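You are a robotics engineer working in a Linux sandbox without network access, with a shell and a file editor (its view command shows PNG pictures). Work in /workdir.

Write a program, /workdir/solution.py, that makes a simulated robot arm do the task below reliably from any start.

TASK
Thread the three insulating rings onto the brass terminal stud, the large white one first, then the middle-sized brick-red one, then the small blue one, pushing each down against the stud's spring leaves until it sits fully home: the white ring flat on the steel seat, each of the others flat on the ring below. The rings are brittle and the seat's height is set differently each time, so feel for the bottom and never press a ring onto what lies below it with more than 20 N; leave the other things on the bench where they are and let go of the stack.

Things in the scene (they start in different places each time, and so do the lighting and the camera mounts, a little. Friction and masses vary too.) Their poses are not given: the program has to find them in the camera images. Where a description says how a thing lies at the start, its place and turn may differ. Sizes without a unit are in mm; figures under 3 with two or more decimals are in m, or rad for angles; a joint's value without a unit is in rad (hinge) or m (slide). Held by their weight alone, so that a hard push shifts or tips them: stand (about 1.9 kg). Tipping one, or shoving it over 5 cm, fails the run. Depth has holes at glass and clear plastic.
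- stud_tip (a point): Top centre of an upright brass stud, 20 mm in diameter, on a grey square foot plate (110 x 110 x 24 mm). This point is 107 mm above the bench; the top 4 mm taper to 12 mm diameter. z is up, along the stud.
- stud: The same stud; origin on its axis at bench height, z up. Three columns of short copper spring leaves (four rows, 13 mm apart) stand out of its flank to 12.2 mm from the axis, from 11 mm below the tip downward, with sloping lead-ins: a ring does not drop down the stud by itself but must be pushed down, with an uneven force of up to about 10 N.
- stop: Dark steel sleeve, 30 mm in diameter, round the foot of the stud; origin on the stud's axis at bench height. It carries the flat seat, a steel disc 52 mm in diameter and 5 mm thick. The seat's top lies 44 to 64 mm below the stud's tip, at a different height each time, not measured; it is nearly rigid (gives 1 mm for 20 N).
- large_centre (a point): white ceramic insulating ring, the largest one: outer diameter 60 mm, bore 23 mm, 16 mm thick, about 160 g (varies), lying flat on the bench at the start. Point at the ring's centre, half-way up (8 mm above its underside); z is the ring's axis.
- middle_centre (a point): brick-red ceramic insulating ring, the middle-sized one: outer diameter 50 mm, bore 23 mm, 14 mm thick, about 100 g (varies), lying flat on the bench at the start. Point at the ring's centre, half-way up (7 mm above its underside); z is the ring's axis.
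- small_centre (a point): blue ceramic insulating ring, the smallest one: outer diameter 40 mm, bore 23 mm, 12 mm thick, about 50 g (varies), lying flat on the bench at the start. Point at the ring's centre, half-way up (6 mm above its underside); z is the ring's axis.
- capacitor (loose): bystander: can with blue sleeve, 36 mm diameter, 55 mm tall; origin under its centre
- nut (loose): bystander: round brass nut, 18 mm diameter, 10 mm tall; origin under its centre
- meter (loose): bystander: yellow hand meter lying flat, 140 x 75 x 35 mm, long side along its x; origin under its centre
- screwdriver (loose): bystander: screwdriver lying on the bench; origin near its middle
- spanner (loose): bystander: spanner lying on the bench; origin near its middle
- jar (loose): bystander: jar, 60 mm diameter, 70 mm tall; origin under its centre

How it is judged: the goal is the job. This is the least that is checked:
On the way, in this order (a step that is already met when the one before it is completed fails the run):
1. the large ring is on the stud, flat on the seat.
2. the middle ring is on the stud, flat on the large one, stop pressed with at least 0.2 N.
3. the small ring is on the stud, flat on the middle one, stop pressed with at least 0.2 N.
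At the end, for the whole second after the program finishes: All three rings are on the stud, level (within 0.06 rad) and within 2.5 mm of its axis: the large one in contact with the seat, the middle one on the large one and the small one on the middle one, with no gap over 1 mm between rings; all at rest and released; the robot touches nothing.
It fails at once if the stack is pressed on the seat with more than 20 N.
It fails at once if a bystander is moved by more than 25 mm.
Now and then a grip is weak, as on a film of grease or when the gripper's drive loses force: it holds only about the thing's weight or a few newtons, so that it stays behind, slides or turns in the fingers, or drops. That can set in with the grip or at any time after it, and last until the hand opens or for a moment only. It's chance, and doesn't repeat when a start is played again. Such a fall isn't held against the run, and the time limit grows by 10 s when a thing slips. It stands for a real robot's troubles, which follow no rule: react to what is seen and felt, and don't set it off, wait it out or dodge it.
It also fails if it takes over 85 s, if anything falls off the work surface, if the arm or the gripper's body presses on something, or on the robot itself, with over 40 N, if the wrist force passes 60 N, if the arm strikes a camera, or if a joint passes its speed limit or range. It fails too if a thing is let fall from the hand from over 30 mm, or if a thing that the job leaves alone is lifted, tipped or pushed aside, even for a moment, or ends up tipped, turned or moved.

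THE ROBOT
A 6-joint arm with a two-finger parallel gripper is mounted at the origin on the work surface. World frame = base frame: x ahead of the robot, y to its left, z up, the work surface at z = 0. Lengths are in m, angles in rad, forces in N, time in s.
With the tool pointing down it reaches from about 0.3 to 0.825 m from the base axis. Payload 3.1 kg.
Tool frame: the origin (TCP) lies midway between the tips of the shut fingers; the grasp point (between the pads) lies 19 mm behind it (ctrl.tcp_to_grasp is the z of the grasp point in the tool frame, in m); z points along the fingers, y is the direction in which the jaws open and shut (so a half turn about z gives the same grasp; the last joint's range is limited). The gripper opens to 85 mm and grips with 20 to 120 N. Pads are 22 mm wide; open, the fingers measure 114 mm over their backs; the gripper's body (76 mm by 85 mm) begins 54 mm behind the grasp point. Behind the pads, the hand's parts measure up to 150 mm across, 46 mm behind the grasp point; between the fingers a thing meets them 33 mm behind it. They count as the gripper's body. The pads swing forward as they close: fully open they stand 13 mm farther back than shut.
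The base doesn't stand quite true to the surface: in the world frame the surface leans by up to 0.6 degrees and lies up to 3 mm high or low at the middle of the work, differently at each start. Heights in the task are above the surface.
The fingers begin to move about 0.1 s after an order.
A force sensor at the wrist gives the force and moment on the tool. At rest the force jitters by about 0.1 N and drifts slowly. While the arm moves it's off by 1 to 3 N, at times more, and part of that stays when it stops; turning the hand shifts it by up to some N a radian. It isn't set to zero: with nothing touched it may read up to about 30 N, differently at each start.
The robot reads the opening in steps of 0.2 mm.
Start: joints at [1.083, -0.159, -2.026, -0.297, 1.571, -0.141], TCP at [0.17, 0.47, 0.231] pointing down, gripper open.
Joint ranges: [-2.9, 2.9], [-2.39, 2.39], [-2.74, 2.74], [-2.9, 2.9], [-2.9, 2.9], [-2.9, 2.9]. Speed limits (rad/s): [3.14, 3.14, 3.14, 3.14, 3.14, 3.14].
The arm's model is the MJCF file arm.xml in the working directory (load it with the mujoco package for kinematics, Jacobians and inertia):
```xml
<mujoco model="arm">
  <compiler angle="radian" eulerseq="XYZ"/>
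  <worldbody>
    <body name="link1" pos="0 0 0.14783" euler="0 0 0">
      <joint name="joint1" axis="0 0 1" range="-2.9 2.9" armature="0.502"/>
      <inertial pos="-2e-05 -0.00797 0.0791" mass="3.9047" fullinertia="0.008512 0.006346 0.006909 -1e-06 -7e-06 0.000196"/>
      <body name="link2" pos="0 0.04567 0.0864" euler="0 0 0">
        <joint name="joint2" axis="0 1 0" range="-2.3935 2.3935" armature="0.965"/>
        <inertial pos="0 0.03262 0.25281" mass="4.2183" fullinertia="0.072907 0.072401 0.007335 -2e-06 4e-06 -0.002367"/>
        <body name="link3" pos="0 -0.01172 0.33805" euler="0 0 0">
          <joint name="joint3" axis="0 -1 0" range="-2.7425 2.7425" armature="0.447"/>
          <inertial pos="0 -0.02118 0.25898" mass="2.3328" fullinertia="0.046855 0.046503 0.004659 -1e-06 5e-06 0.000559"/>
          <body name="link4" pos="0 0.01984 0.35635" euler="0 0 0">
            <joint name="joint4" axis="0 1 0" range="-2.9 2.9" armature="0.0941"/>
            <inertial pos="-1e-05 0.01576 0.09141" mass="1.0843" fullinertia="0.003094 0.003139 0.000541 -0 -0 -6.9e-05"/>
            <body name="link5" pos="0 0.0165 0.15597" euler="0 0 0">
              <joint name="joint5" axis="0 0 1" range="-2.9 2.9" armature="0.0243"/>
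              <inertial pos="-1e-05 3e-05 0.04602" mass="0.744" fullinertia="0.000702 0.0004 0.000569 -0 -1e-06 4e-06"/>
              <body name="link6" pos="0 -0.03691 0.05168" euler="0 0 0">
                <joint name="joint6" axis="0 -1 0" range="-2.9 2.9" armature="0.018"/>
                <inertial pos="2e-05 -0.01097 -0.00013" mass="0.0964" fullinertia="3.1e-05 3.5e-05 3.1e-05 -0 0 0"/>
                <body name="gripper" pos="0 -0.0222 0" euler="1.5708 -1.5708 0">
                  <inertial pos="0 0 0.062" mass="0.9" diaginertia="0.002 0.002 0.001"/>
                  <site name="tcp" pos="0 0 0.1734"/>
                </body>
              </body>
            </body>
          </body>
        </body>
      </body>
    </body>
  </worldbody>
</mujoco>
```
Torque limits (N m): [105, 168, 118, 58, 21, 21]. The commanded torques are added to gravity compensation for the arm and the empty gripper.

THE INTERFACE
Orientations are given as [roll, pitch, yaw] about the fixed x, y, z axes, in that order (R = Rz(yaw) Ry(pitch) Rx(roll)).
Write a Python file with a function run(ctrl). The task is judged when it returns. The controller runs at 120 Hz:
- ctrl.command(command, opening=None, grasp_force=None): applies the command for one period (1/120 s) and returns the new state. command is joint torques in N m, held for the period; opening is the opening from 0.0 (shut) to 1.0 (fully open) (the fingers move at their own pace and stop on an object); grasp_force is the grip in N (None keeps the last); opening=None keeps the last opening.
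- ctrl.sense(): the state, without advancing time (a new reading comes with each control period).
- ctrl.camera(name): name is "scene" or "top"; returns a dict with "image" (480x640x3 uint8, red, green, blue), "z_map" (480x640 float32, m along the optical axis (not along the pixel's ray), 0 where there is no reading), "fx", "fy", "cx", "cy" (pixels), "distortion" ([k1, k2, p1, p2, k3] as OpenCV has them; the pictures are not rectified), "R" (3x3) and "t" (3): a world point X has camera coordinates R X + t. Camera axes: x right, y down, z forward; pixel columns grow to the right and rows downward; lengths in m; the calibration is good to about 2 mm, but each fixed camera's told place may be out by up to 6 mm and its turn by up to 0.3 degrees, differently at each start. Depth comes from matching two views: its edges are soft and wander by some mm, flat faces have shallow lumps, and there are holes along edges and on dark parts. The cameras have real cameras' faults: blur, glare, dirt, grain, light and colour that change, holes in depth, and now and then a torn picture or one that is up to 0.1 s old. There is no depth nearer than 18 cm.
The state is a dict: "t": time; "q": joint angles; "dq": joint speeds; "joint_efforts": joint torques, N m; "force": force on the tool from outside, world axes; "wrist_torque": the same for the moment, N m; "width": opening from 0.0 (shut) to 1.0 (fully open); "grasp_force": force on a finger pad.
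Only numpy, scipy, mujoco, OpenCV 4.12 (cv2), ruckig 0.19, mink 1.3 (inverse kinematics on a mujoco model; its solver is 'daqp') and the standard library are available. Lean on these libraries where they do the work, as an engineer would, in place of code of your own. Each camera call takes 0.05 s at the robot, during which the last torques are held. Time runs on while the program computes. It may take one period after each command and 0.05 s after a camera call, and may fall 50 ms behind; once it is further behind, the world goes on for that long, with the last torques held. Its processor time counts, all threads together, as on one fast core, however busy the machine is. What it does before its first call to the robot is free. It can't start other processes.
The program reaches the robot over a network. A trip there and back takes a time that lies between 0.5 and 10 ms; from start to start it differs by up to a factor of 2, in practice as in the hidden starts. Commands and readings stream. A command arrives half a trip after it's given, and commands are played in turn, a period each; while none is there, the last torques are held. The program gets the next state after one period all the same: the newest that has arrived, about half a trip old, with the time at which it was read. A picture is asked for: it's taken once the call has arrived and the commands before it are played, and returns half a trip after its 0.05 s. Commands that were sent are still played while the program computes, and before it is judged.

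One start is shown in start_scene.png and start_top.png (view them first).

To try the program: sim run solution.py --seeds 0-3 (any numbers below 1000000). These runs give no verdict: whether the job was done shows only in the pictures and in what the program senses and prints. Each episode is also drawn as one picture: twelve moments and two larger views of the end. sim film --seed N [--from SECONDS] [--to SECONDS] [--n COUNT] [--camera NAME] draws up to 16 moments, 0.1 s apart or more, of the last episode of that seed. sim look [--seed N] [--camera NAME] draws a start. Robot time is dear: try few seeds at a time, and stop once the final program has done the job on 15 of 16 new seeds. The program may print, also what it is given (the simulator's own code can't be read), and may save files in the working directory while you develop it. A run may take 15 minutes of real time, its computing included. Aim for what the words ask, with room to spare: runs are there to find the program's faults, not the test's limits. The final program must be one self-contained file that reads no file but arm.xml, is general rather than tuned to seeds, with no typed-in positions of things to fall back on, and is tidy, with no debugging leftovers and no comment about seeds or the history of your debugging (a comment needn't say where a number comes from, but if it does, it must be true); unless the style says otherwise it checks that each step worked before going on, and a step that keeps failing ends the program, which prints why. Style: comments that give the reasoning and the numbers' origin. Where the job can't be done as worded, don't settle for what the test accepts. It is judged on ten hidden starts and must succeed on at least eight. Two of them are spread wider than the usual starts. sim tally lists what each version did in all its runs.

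View /workdir/start_scene.png

View /workdir/start_top.png

```bash
cd /workdir; ls -la; cat arm.xml; sim --help; nproc; python -V
```

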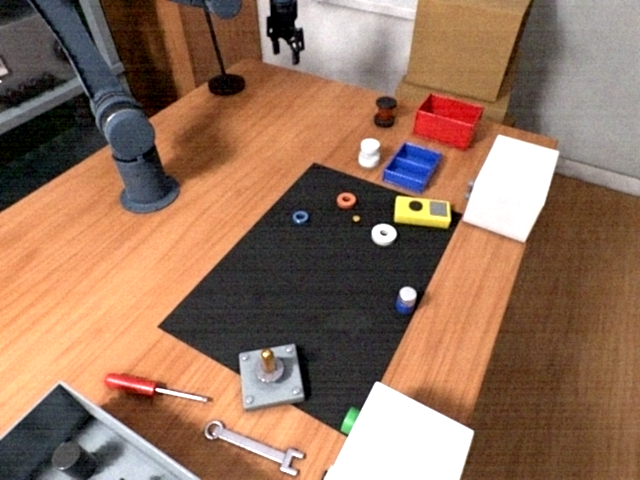

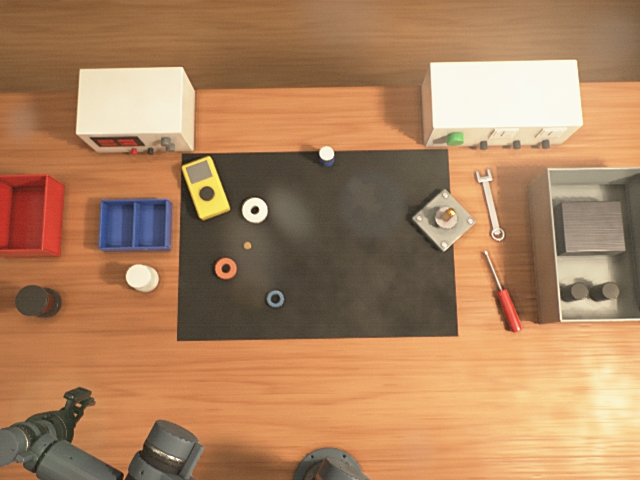

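```text
total 852
drwxr-xr-x  3 agent agent   4096 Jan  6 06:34 .
drwxr-xr-x 23 root  root    4096 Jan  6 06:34 ..
-rw-r--r--  1 agent agent   2083 Jan  1  1970 arm.xml
drwxr-xr-x  2 agent agent   4096 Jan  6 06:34 pics
-rw-r--r--  1 agent agent 458296 Jan  1  1970 start_scene.png
-rw-r--r--  1 agent agent 394870 Jan  1  1970 start_top.png
<mujoco model="arm">
  <compiler angle="radian" eulerseq="XYZ"/>
  <worldbody>
    <body name="link1" pos="0 0 0.14783" euler="0 0 0">
      <joint name="joint1" axis="0 0 1" range="-2.9 2.9" armature="0.502"/>
      <inertial pos="-2e-05 -0.00797 0.0791" mass="3.9047" fullinertia="0.008512 0.006346 0.006909 -1e-06 -7e-06 0.000196"/>
      <body name="link2" pos="0 0.04567 0.0864" euler="0 0 0">
        <joint name="joint2" axis="0 1 0" range="-2.3935 2.3935" armature="0.965"/>
        <inertial pos="0 0.03262 0.25281" mass="4.2183" fullinertia="0.072907 0.072401 0.007335 -2e-06 4e-06 -0.002367"/>
        <body name="link3" pos="0 -0.01172 0.33805" euler="0 0 0">
          <joint name="joint3" axis="0 -1 0" range="-2.7425 2.7425" armature="0.447"/>
          <inertial pos="0 -0.02118 0.25898" mass="2.3328" fullinertia="0.046855 0.046503 0.004659 -1e-06 5e-06 0.000559"/>
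          <body name="link4" pos="0 0.01984 0.35635" euler="0 0 0">
            <joint name="joint4" axis="0 1 0" range="-2.9 2.9" armature="0.0941"/>
            <inertial pos="-1e-05 0.01576 0.09141" mass="1.0843" fullinertia="0.003094 0.003139 0.000541 -0 -0 -6.9e-05"/>
            <body name="link5" pos="0 0.0165 0.15597" euler="0 0 0">
              <joint name="joint5" axis="0 0 1" range="-2.9 2.9" armature="0.0243"/>
              <inertial pos="-1e-05 3e-05 0.04602" mass="0.744" fullinertia="0.000702 0.0004 0.000569 -0 -1e-06 4e-06"/>
              <body name="link6" pos="0 -0.03691 0.05168" euler="0 0 0">
                <joint name="joint6" axis="0 -1 0" range="-2.9 2.9" armature="0.018"/>
                <inertial pos="2e-05 -0.01097 -0.00013" mass="0.0964" fullinertia="3.1e-05 3.5e-05 3.1e-05 -0 0 0"/>
                <body name="gripper" pos="0 -0.0222 0" euler="1.5708 -1.5708 0">
                  <inertial pos="0 0 0.062" mass="0.9" diaginertia="0.002 0.002 0.001"/>
                  <site name="tcp" pos="0 0 0.1734"/>
                </body>
              </body>
            </body>
          </body>
        </body>
      </body>
    </body>
  </worldbody>
</mujoco>usage: sim [-h] {run,look,film,tally} ...

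positional arguments:
  {run,look,film,tally}

options:
  -h, --help            show this help message and exit
4
Python 3.13.15
```

```bash
cd /workdir; for c in run look film tally; do sim $c --help; done; for s in 1 2 3 4; do sim look --seed $s --camera top; done; ls pics
```

```text
usage: sim run [-h] [--seeds SEEDS] [--film] program

positional arguments:
  program

options:
  -h, --help     show this help message and exit
  --seeds SEEDS
  --film
usage: sim look [-h] [--seed SEED] [--camera CAMERA]

options:
  -h, --help       show this help message and exit
  --seed SEED
  --camera CAMERA
usage: sim film [-h] [--seed SEED] [--from START] [--to STOP] [--n N]
                [--camera CAMERA]

options:
  -h, --help       show this help message and exit
  --seed SEED
  --from START
  --to STOP
  --n N
  --camera CAMERA
usage: sim tally [-h] [program]

positional arguments:
  program

options:
  -h, --help  show this help message and exit
picture: /workdir/pics/look_1.png
picture: /workdir/pics/look_2.png
picture: /workdir/pics/look_3.png
picture: /workdir/pics/look_4.png
look_1.png
look_2.png
look_3.png
look_4.png
```

```bash
cd /workdir; for s in 5 6 7 8 9; do sim look --seed $s --camera top; done; python -c "
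import cv2,numpy as np
im=[cv2.imread(f'pics/look_{i}.png') for i in range(1,10)]
print(im[0].shape)
cv2.imwrite('m.png',np.vstack([np.hstack(im[i:i+3]) for i in (0,3,6)]))"
```

View /workdir/m.png

```text
picture: /workdir/pics/look_5.png
picture: /workdir/pics/look_6.png
picture: /workdir/pics/look_7.png
picture: /workdir/pics/look_8.png
picture: /workdir/pics/look_9.png
(480, 640, 3)
```

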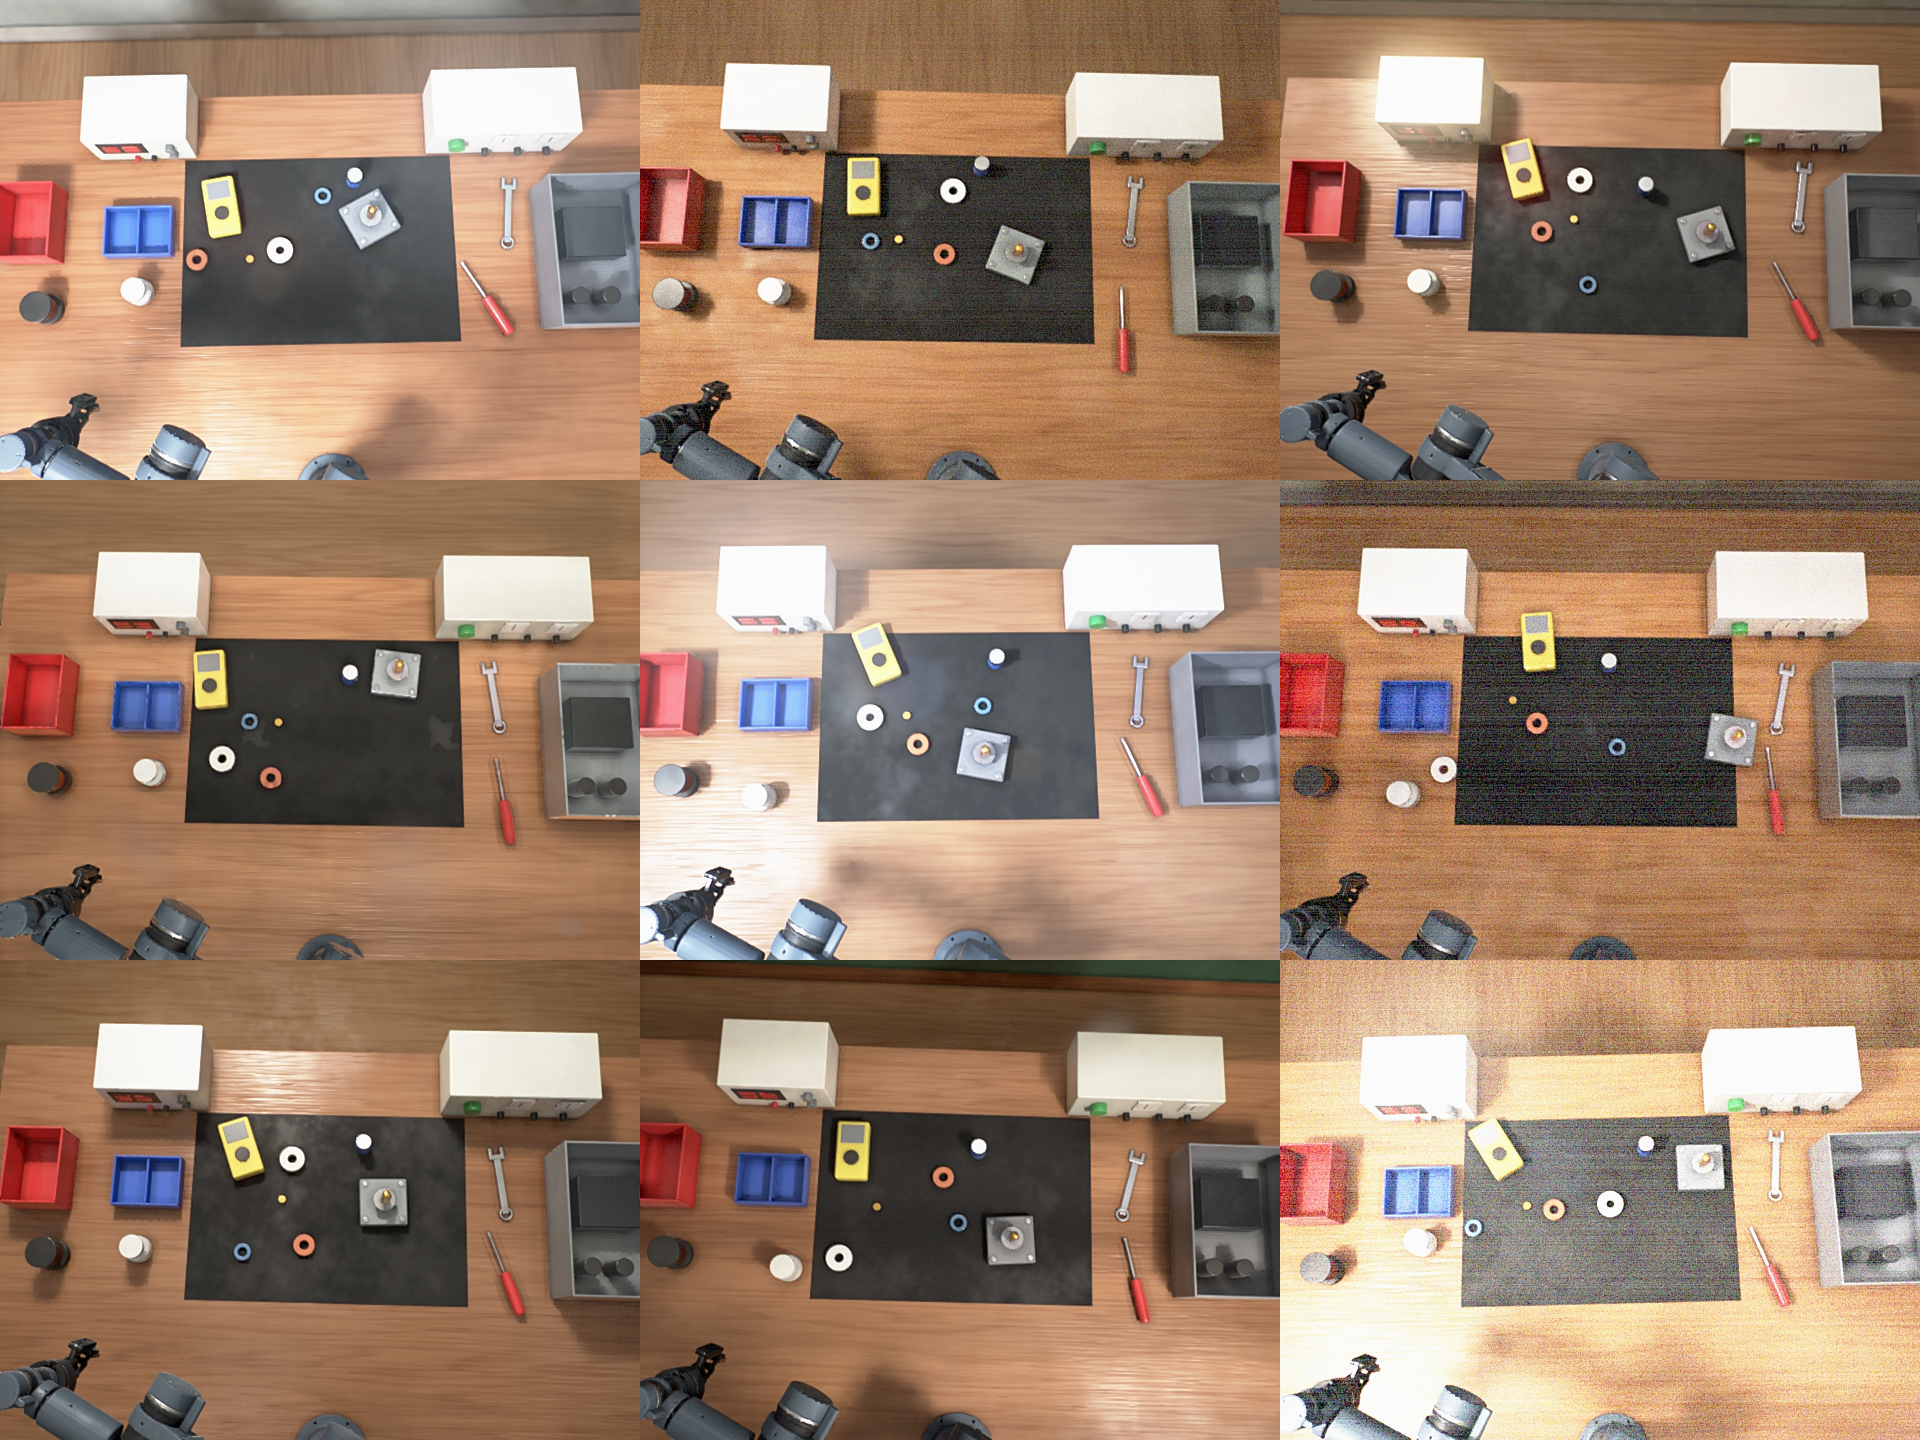

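```bash
cd /workdir; mkdir -p data; cat > grab.py <<'E'
import numpy as np, pickle, time, os
def run(ctrl):
    s=ctrl.sense(); q0=np.array(s['q'])
    print(s, ctrl.tcp_to_grasp, [a for a in dir(ctrl) if not a.startswith('_')])
    out={'top':[],'scene':[]}
    for i in range(4):
        for n in out:
            out[n].append(ctrl.camera(n))
            s=ctrl.command(np.zeros(6))
    print(s)
    k=len(os.listdir('data'))
    pickle.dump(out,open(f'data/g{k}.pkl','wb'))
E
for s in 0 1 2 3 4 5 6 7 8 9 10 11; do sim run grab.py --seeds $s; done 2>&1 | cut -c1-900 | head -40; ls data
```

```text
seed 0: ran (1.9 s)
  peaks (forces smoothed over 0.04 s; joint_speed as a share of its limit): {'wrist_N': 4.12, 'joint_speed': 0.04}
  printed:
    {'t': 0.0, 'q': array([ 1.08375235, -0.15406941, -2.03197868, -0.28994807,  1.57311101,
           -0.14103714]), 'dq': array([ 6.98074631e-04, -4.01806632e-04, -1.41167798e-03, -5.79529677e-04,
           -1.16056787e-03, -4.50195826e-05]), 'joint_efforts': array([-1.65715279e-02, -1.41394918e+01,  1.82291847e+01, -4.45461740e+00,
           -1.44446849e-03,  1.99553386e-03]), 'force': array([ 2.72261164,  5.0491974 , -8.44568941]), 'wrist_torque': array([ 0.12858082, -0.16236972, -0.05504275]), 'grasp_force': 0.0, 'width': 0.9991803278688525} -0.0187 ['Unreachable', 'camera', 'command', 'sense', 'tcp_to_grasp']
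    {'t': 0.5917, 'q': array([ 1.08420764, -0.15347705, -2.03258588, -0.28960047,  1.57314517,
           -0.14099052]), 'dq': array([-0.00012185, -0.00047957,  0.00032555, -0.00032785, -0.00080625,
           -0.0001046 ]), 'joint_efforts': array([-1.70777876e-02, -1.53870873e+01,  1.94747721e+01, -4.44813877e+00,
            1.83020073e-03,  2.58603100e-03]), 'force': array([  1.97755471,   5.09868275, -10.99968992]), 'wrist_torque': array([ 0.11428793, -0.1443677 , -0.04913331]), 'grasp_force': 0.0, 'width': 0.9991803278688525}
seed 0 drawn, picture: /workdir/pics/film_1_0.png
1 run
seed 1: ran (1.9 s)
  peaks (forces smoothed over 0.04 s; joint_speed as a share of its limit): {'wrist_N': 4.17, 'joint_speed': 0.04}
  printed:
    {'t': 0.0, 'q': array([ 1.08625588, -0.15408233, -2.03199108, -0.28997519,  1.57335953,
           -0.1409915 ]), 'dq': array([-2.62144591e-04,  2.75076934e-04, -1.20962293e-03, -5.82906340e-05,
            1.51042803e-03,  1.16550419e-03]), 'joint_efforts': array([-1.28529429e-01, -1.39737974e+01,  1.82627946e+01, -4.45664849e+00,
           -2.36921279e-04,  4.59506207e-03]), 'force': array([ 0.70116783, -4.94449584, -2.18136835]), 'wrist_torque': array([-0.05040648,  0.02130928, -0.05593253]), 'grasp_force': 0.0, 'width': 0.9991803278688525} -0.0187 ['Unreachable', 'camera', 'command', 'sense', 'tcp_to_grasp']
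    {'t': 0.5917, 'q': array([ 1.08760957, -0.15349638, -2.0325819 , -0.28961928,  1.57333669,
           -0.14101338]), 'dq': array([ 6.90895026e-05, -1.16198389e-03, -1.75581283e-03,  5.82574217e-04,
            8.87297861e-04, -1.29874935e-04]), 'joint_efforts': array([-1.40488903e-01, -1.51971867e+01,  1.95295927e+01, -4.45881603e+00,
           -3.52268409e-03,  2.63396934e-03]), 'force': array([ 0.58512577, -5.01460201, -4.12081157]), 'wrist_torque': array([-0.06878746,  0.02337744, -0.06018032]), 'grasp_force': 0.0, 'width': 0.9991803278688525}
seed 1 drawn, picture: /workdir/pics/film_2_1.png
1 run
seed 2: ran (1.87 s)
  peaks (forces smoothed over 0.04 s; joint_speed as a share of its limit): {'wrist_N': 4.12, 'joint_speed': 0.03}
  printed:
    {'t': 0.0, 'q': array([ 1.08299773, -0.15404309, -2.03198733, -0.28995198,  1.57299579,
           -0.14097749]), 'dq': array([-0.00043363, -0.00059211,  0.00086186,  0.00050029,  0.00083964,
           -0.00106782]), 'joint_efforts': array([ 1.05712330e-02, -1.41900634e+01,  1.82211458e+01, -4.45372989e+00,
           -2.65280525e-06, -3.46015073e-03]), 'force': array([-0.20520464, -1.77649761, -7.28271132]), 'wrist_torque': array([ 0.06160535,  0.10033705, -0.02542039]), 'grasp_force': 0.0, 'width': 0.9991803278688525} -0.0187 ['Unreachable', 'camera', 'command', 'sense', 'tcp_to_grasp']
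    {'t': 0.5583, 'q': array([ 1.08283395, -0.1529887 , -2.03305136, -0.28930188,  1.57299132,
           -0.14099727]), 'dq': array([ 3.90888389e-04,  3.96946886e-04, -5.76696217e-04, -3.32077037e-04,
            6.53430129e-05, -9.01223573e-04]), 'joint_efforts': array([ 7.62776233e-03, -1.54370000e+01,  1.94597592e+01, -4.44737368e+00,
            2.95485135e-03,  5.53046873e-03]), 'force': array([ -0.12912055,  -2.08831753, -10.58038497]), 'wrist_torque': array([ 0.03495557,  0.10223576, -0.0221549 ]), 'grasp_force': 0.0, 'width': 0.9991803278688525}
seed 2 drawn, picture: /workdir/pics/film_3_2.png
1 run
seed 3: ran (1.87 s)
g0.pkl
g1.pkl
g10.pkl
g11.pkl
g2.pkl
g3.pkl
g4.pkl
g5.pkl
g6.pkl
g7.pkl
g8.pkl
g9.pkl
```

```bash
cd /workdir; cat > v.py <<'E'
import pickle,numpy as np,cv2
np.set_printoptions(precision=4,suppress=True)
def cloud(c):
    K=np.array([[c['fx'],0,c['cx']],[0,c['fy'],c['cy']],[0,0,1]])
    uv=np.stack(np.meshgrid(np.arange(640.),np.arange(480.)),-1).reshape(-1,1,2)
    n=cv2.undistortPoints(uv,K,np.array(c['distortion'])).reshape(480,640,2)
    P=np.dstack([n,np.ones((480,640))])*c['z_map'][...,None]
    return (P-c['t'])@np.array(c['R'])
rows=[]
for k in (0,6,9):
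    d=pickle.load(open(f'data/g{k}.pkl','rb'));r=[]
    for n in ('top','scene'):
        c=d[n][0]
        print(n,c['fx'],c['fy'],c['cx'],c['cy'],c['distortion'],-np.array(c['R']).T@c['t'],np.array(c['R'])[2])
        X=cloud(c);h=cv2.applyColorMap(np.clip((X[...,2]+.02)/.08*255,0,255).astype('u1'),cv2.COLORMAP_TURBO);h[c['z_map']==0]=0
        r.append(h)
    r.append(d['scene'][0]['image'][...,::-1])
    rows.append(np.hstack(r))
cv2.imwrite('m.png',np.vstack(rows))
E
python v.py
```

View /workdir/m.png

View /workdir/pics/film_1_0.png

```text
top 590.0 590.0 324.4 246.8 [0. 0. 0. 0. 0.] [ 0.2988 -0.0034  1.382 ] [ 0.1829  0.0029 -0.9831]
scene 427.7066666666666 427.7066666666666 319.5 239.5 [-0.05  0.06  0.    0.    0.  ] [ 0.8288 -0.5461  0.7991] [-0.3161  0.5863 -0.7459]
top 590.0 590.0 324.4 246.8 [0. 0. 0. 0. 0.] [ 0.3287 -0.0026  1.397 ] [ 0.1622  0.0018 -0.9868]
scene 427.7066666666666 427.7066666666666 319.5 239.5 [-0.05  0.06  0.    0.    0.  ] [ 0.8362 -0.5506  0.7919] [-0.3206  0.6007 -0.7324]
top 590.0 590.0 324.4 246.8 [0. 0. 0. 0. 0.] [0.3009 0.0192 1.4059] [ 0.1841 -0.008  -0.9829]
scene 427.7066666666666 427.7066666666666 319.5 239.5 [-0.05  0.06  0.    0.    0.  ] [ 0.8414 -0.5319  0.7715] [-0.3213  0.6067 -0.7271]
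```

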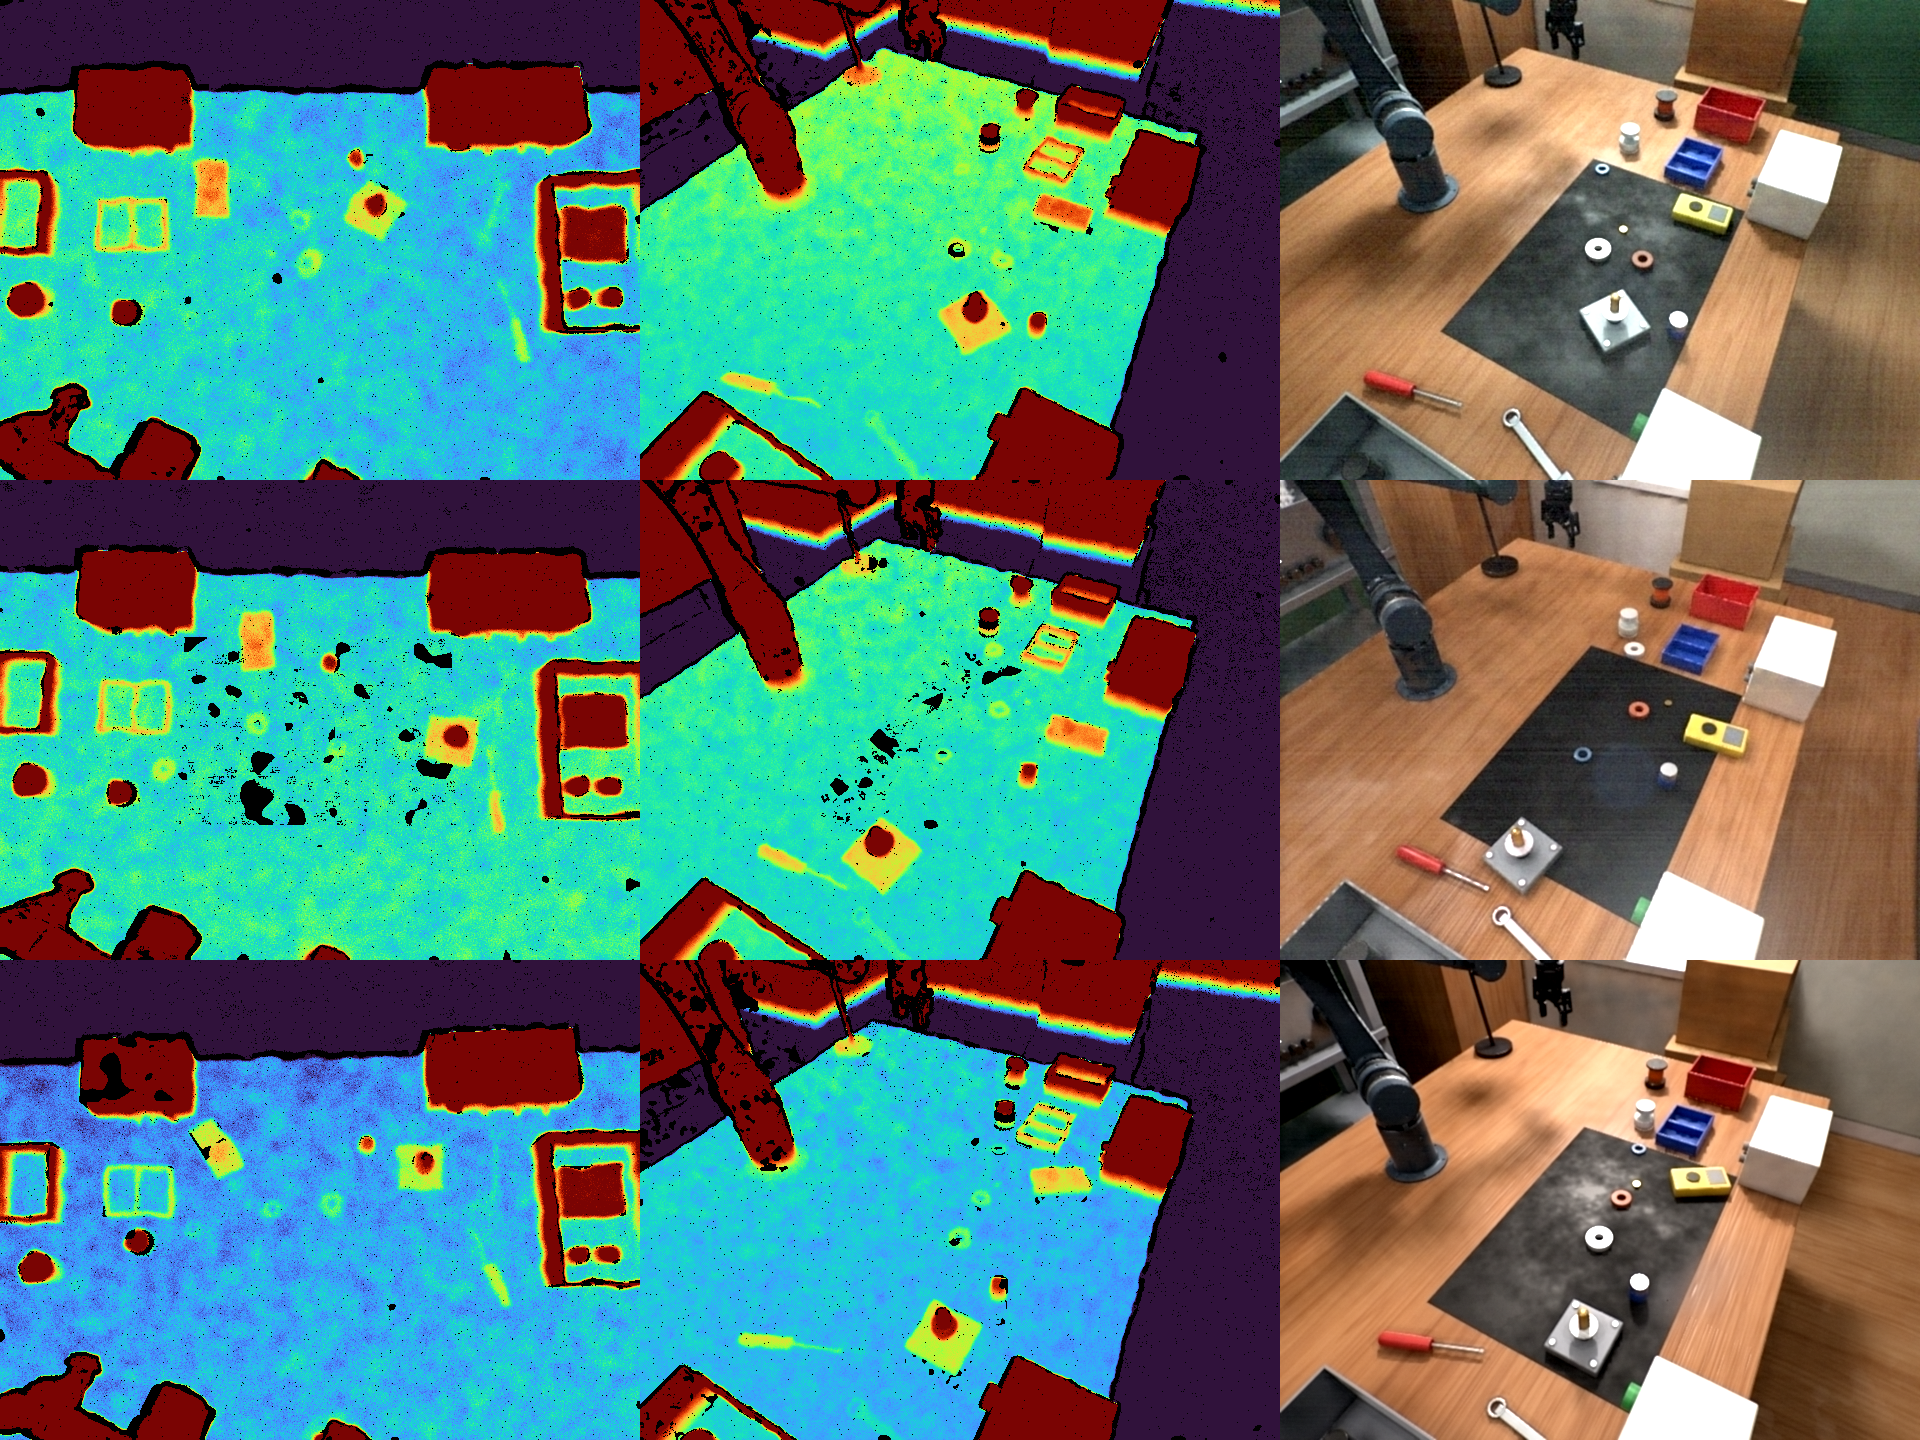

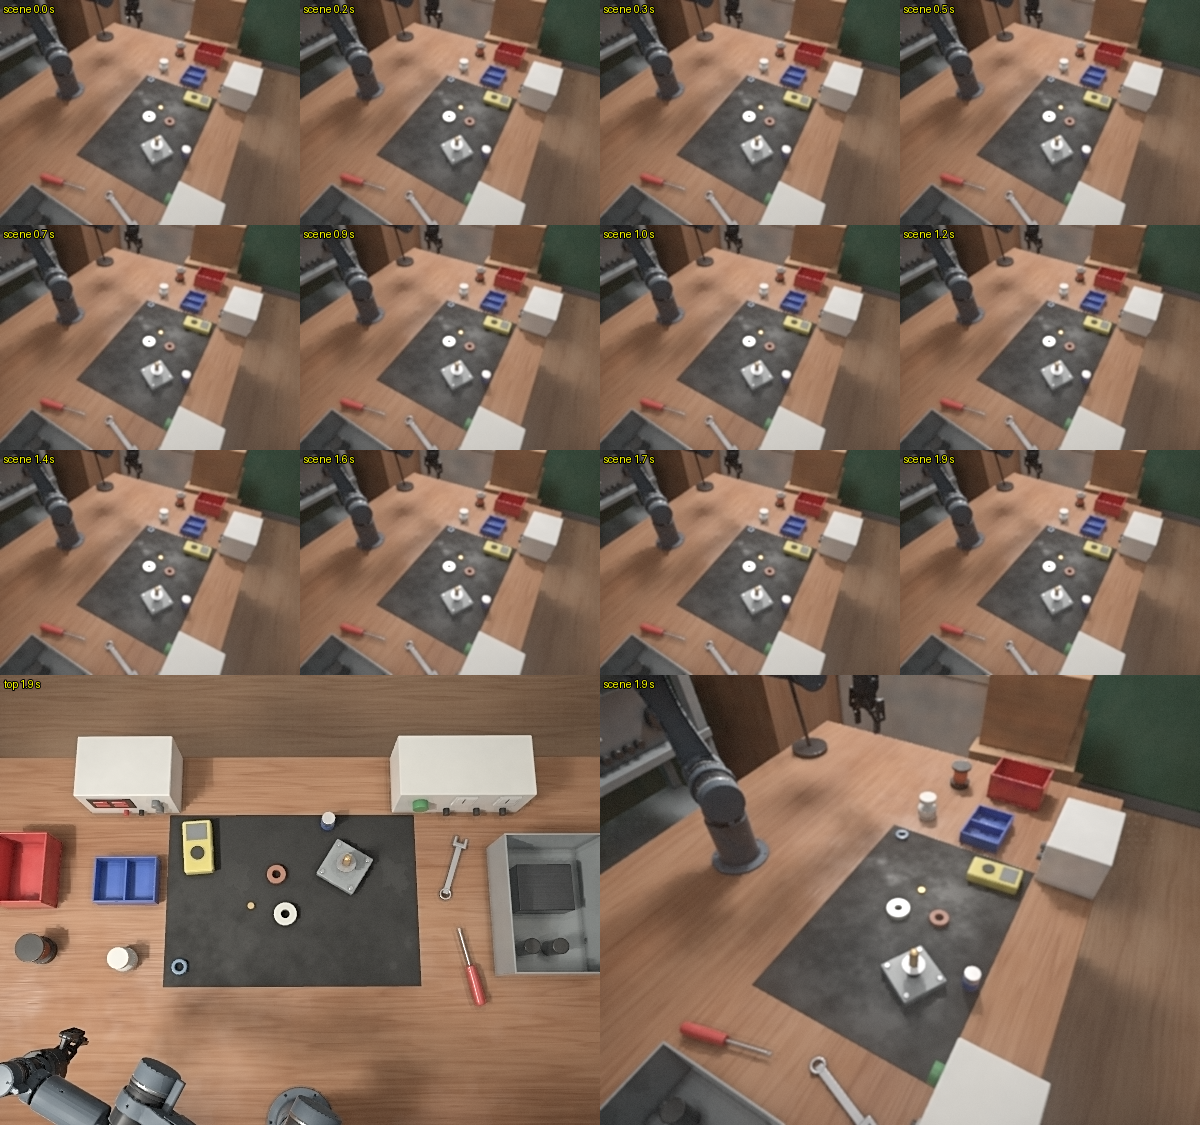

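```bash
cd /workdir; cat > sysid.py <<'E'
import numpy as np, mujoco, ruckig, pickle
DT=1/120
m=mujoco.MjModel.from_xml_path('arm.xml'); d=mujoco.MjData(m)
def fk(q):
    d.qpos[:]=q; mujoco.mj_kinematics(m,d); mujoco.mj_comPos(m,d)
    J=np.zeros((6,6)); mujoco.mj_jacSite(m,d,J[:3],J[3:],0)
    return d.site_xpos[0].copy(), d.site_xmat[0].reshape(3,3).copy(), J
def Rd(y):
    c,s=np.cos(y),np.sin(y); return np.array([[c,s,0],[s,-c,0],[0,0,-1]])
def ik(x,q):
    for _ in range(2):
        p,R,J=fk(q); T=Rd(x[3])
        e=np.r_[x[:3]-p,.5*np.cross(R.T,T.T).sum(0)]
        q=q+np.linalg.solve(J,e)
    return q
def run(ctrl):
    s=ctrl.sense(); log=[]
    p,R,J=fk(s['q']); x=np.r_[p,np.arctan2(R[1,0],R[0,0])]; print(x,R)
    qr=ik(x,s['q']); vr=np.zeros(6); I=np.zeros(6); M=np.zeros((6,6))
    def step(x,op=None):
        nonlocal s,qr,vr,I
        q=ik(x,qr); v=(q-qr)/DT; a=(v-vr)/DT
        if not log: v*=0;a*=0
        qr,vr=q,v
        d.qpos[:]=s['q']; d.qvel[:]=0; mujoco.mj_forward(m,d); g=d.qfrc_bias.copy(); d.qvel[:]=v; mujoco.mj_forward(m,d); mujoco.mj_fullM(m,M,d.qM) if hasattr(d,'qM') else mujoco.mj_fullM(m,d,M)
        e=q-v*2*DT-s['q']; I+=e*DT
        tau=M@(a+500*e+36*(v-s['dq'])+2000*I)+d.qfrc_bias-g
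        s=ctrl.command(tau,op)
        log.append(dict(s,tau=tau,qr=q,vr=v,ar=a,x=x.copy(),g=g))
    def move(g,v=.5,a=1.5,op=None,stop=None):
        nonlocal x
        o=ruckig.Ruckig(4,DT);i=ruckig.InputParameter(4);u=ruckig.OutputParameter(4)
        i.current_position=list(x);i.target_position=list(g);i.max_velocity=[v]*3+[1.5];i.max_acceleration=[a]*3+[5];i.max_jerk=[10]*3+[40];i.synchronization=ruckig.Synchronization.Phase
        while True:
            r=o.update(i,u);u.pass_to_input(i);x=np.array(u.new_position);step(x,op)
            if r!=ruckig.Result.Working or (stop and stop()):break
    def wait(t,op=None):
        for _ in range(int(t/DT)): step(x,op)
    y=x[3]
    wait(.8); move([.5,-.1,.2,y-.5]); wait(.6)
    move([.5,-.1,.2,y+1]);wait(.5)
    for dd in ([0,0,-.03],[0,0,.03],[.02,0,0],[-.02,0,0],[0,.02,0],[0,-.02,0]):
        move(x+np.r_[dd,0],v=.02);wait(.4)
    wait(1,0.);
    move([.38,0.0,.2,y]);move([.38,0.0,.02,y]);wait(.3);f0=s['force'].copy()
    move([.38,0.0,-.01,y],v=.012,stop=lambda:s['force'][2]-f0[2]>10);wait(.5)
    move([.38,0,.05,y]);wait(.8,1.)
    pickle.dump(log,open('data/sysid.pkl','wb'))
E
sim run sysid.py --seeds 0; python -c "import matplotlib; print(matplotlib.__version__)"
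cat > v2.py <<'E'
import pickle,numpy as np,cv2
exec(open('v.py').read().split('rows=[]')[0])
rows=[]
for n in ('top','scene'):
  r=[]
  for k in range(12):
    d=pickle.load(open(f'data/g{k}.pkl','rb'))
    X=cloud(d['top'][0]); m=(X[...,2]>.045)&(X[...,2]<.12)&(X[...,1]<.05)&(X[...,1]>-.4)&(X[...,0]>.35)&(X[...,0]<.74)&(d['top'][0]['z_map']>0)
    p=np.median(X[m],0); c=d[n][0]; u=np.array(c['R'])@p+c['t']; u=(int(u[0]/u[2]*c['fx']+c['cx']),int(u[1]/u[2]*c['fy']+c['cy']))
    im=np.mean([f['image'] for f in d[n]],0).astype('u1')
    r.append(cv2.resize(cv2.getRectSubPix(im,(90,90),u),(320,320),interpolation=cv2.INTER_CUBIC)[...,::-1])
  rows+= [np.hstack(r[:6]),np.hstack(r[6:])]
cv2.imwrite('m.png',np.vstack(rows))
E
python v2.py
```

View /workdir/m.png

```text
seed 0: stopped at 0.00 s: the program stopped with an error, or used up its computing time (0.0 s)
  peaks (forces smoothed over 0.04 s; joint_speed as a share of its limit): {'wrist_N': 0.0, 'joint_speed': 0.0}
  printed:
    Traceback (most recent call last):
      File "/workdir/sysid.py", line 40, in run
        wait(.8); move([.5,-.1,.2,y-.5]); wait(.6)
        ~~~~^^^^
      File "/workdir/sysid.py", line 38, in wait
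        for _ in range(int(t/DT)): step(x,op)
                                   ~~~~^^^^^^
      File "/workdir/sysid.py", line 25, in step
        d.qpos[:]=s['q']; d.qvel[:]=0; mujoco.mj_forward(m,d); g=d.qfrc_bias.copy(); d.qvel[:]=v; mujoco.mj_forward(m,d); mujoco.mj_fullM(m,M,d.qM) if hasattr(d,'qM') else mujoco.mj_fullM(m,d,M)
                                                                                                                          ~~~~~~~~~~~~~~~^^^^^^^^^^
    TypeError: mj_fullM(): incompatible function arguments. The following argument types are supported:
        1. (m: mujoco._structs.MjModel, d: mujoco._structs.MjData, dst: typing.Annotated[numpy.typing.NDArray[numpy.float64], "[m, n]", "flags.writeable", "flags.c_contiguous"]) -> None
    
    Invoked with: <mujoco._structs.MjModel object at 0x7fee9a16dbb0>, array([[0., 0., 0., 0., 0., 0.],
           [0., 0., 0., 0., 0., 0.],
           [0., 0., 0., 0., 0., 0.],
           [0., 0., 0., 0., 0., 0.],
           [0., 0., 0., 0., 0., 0.],
           [0., 0., 0., 0., 0., 0.]]), array([ 1.27770885e+00,  2.28162941e+00, -1.28871383e-01,  1.44509269e+00,
           -6.91664783e-01, -3.20623692e-02,  1.95767159e-01, -2.69049510e-01,
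            2.04931345e-01,  8.56790152e-03,  4.03218661e-02, -5.41754129e-05,
            1.41538524e-04, -1.26801296e-04,  5.60037999e-02,  1.90350017e-02,
            6.11056324e-07,  2.35432719e-06, -2.30860816e-06,  2.42694374e-06,
           -1.02858618e-03])
    [0.16740298 0.46743354 0.22450906 1.22480516] [[ 0.33908216  0.94070274 -0.010082  ]
     [ 0.94060909 -0.33919934 -0.01408361]
     [-0.0166683  -0.00470772 -0.99984999]]
1 run
Traceback (most recent call last):
  File "<string>", line 1, in <module>
    import matplotlib; print(matplotlib.__version__)
    ^^^^^^^^^^^^^^^^^
ModuleNotFoundError: No module named 'matplotlib'
```

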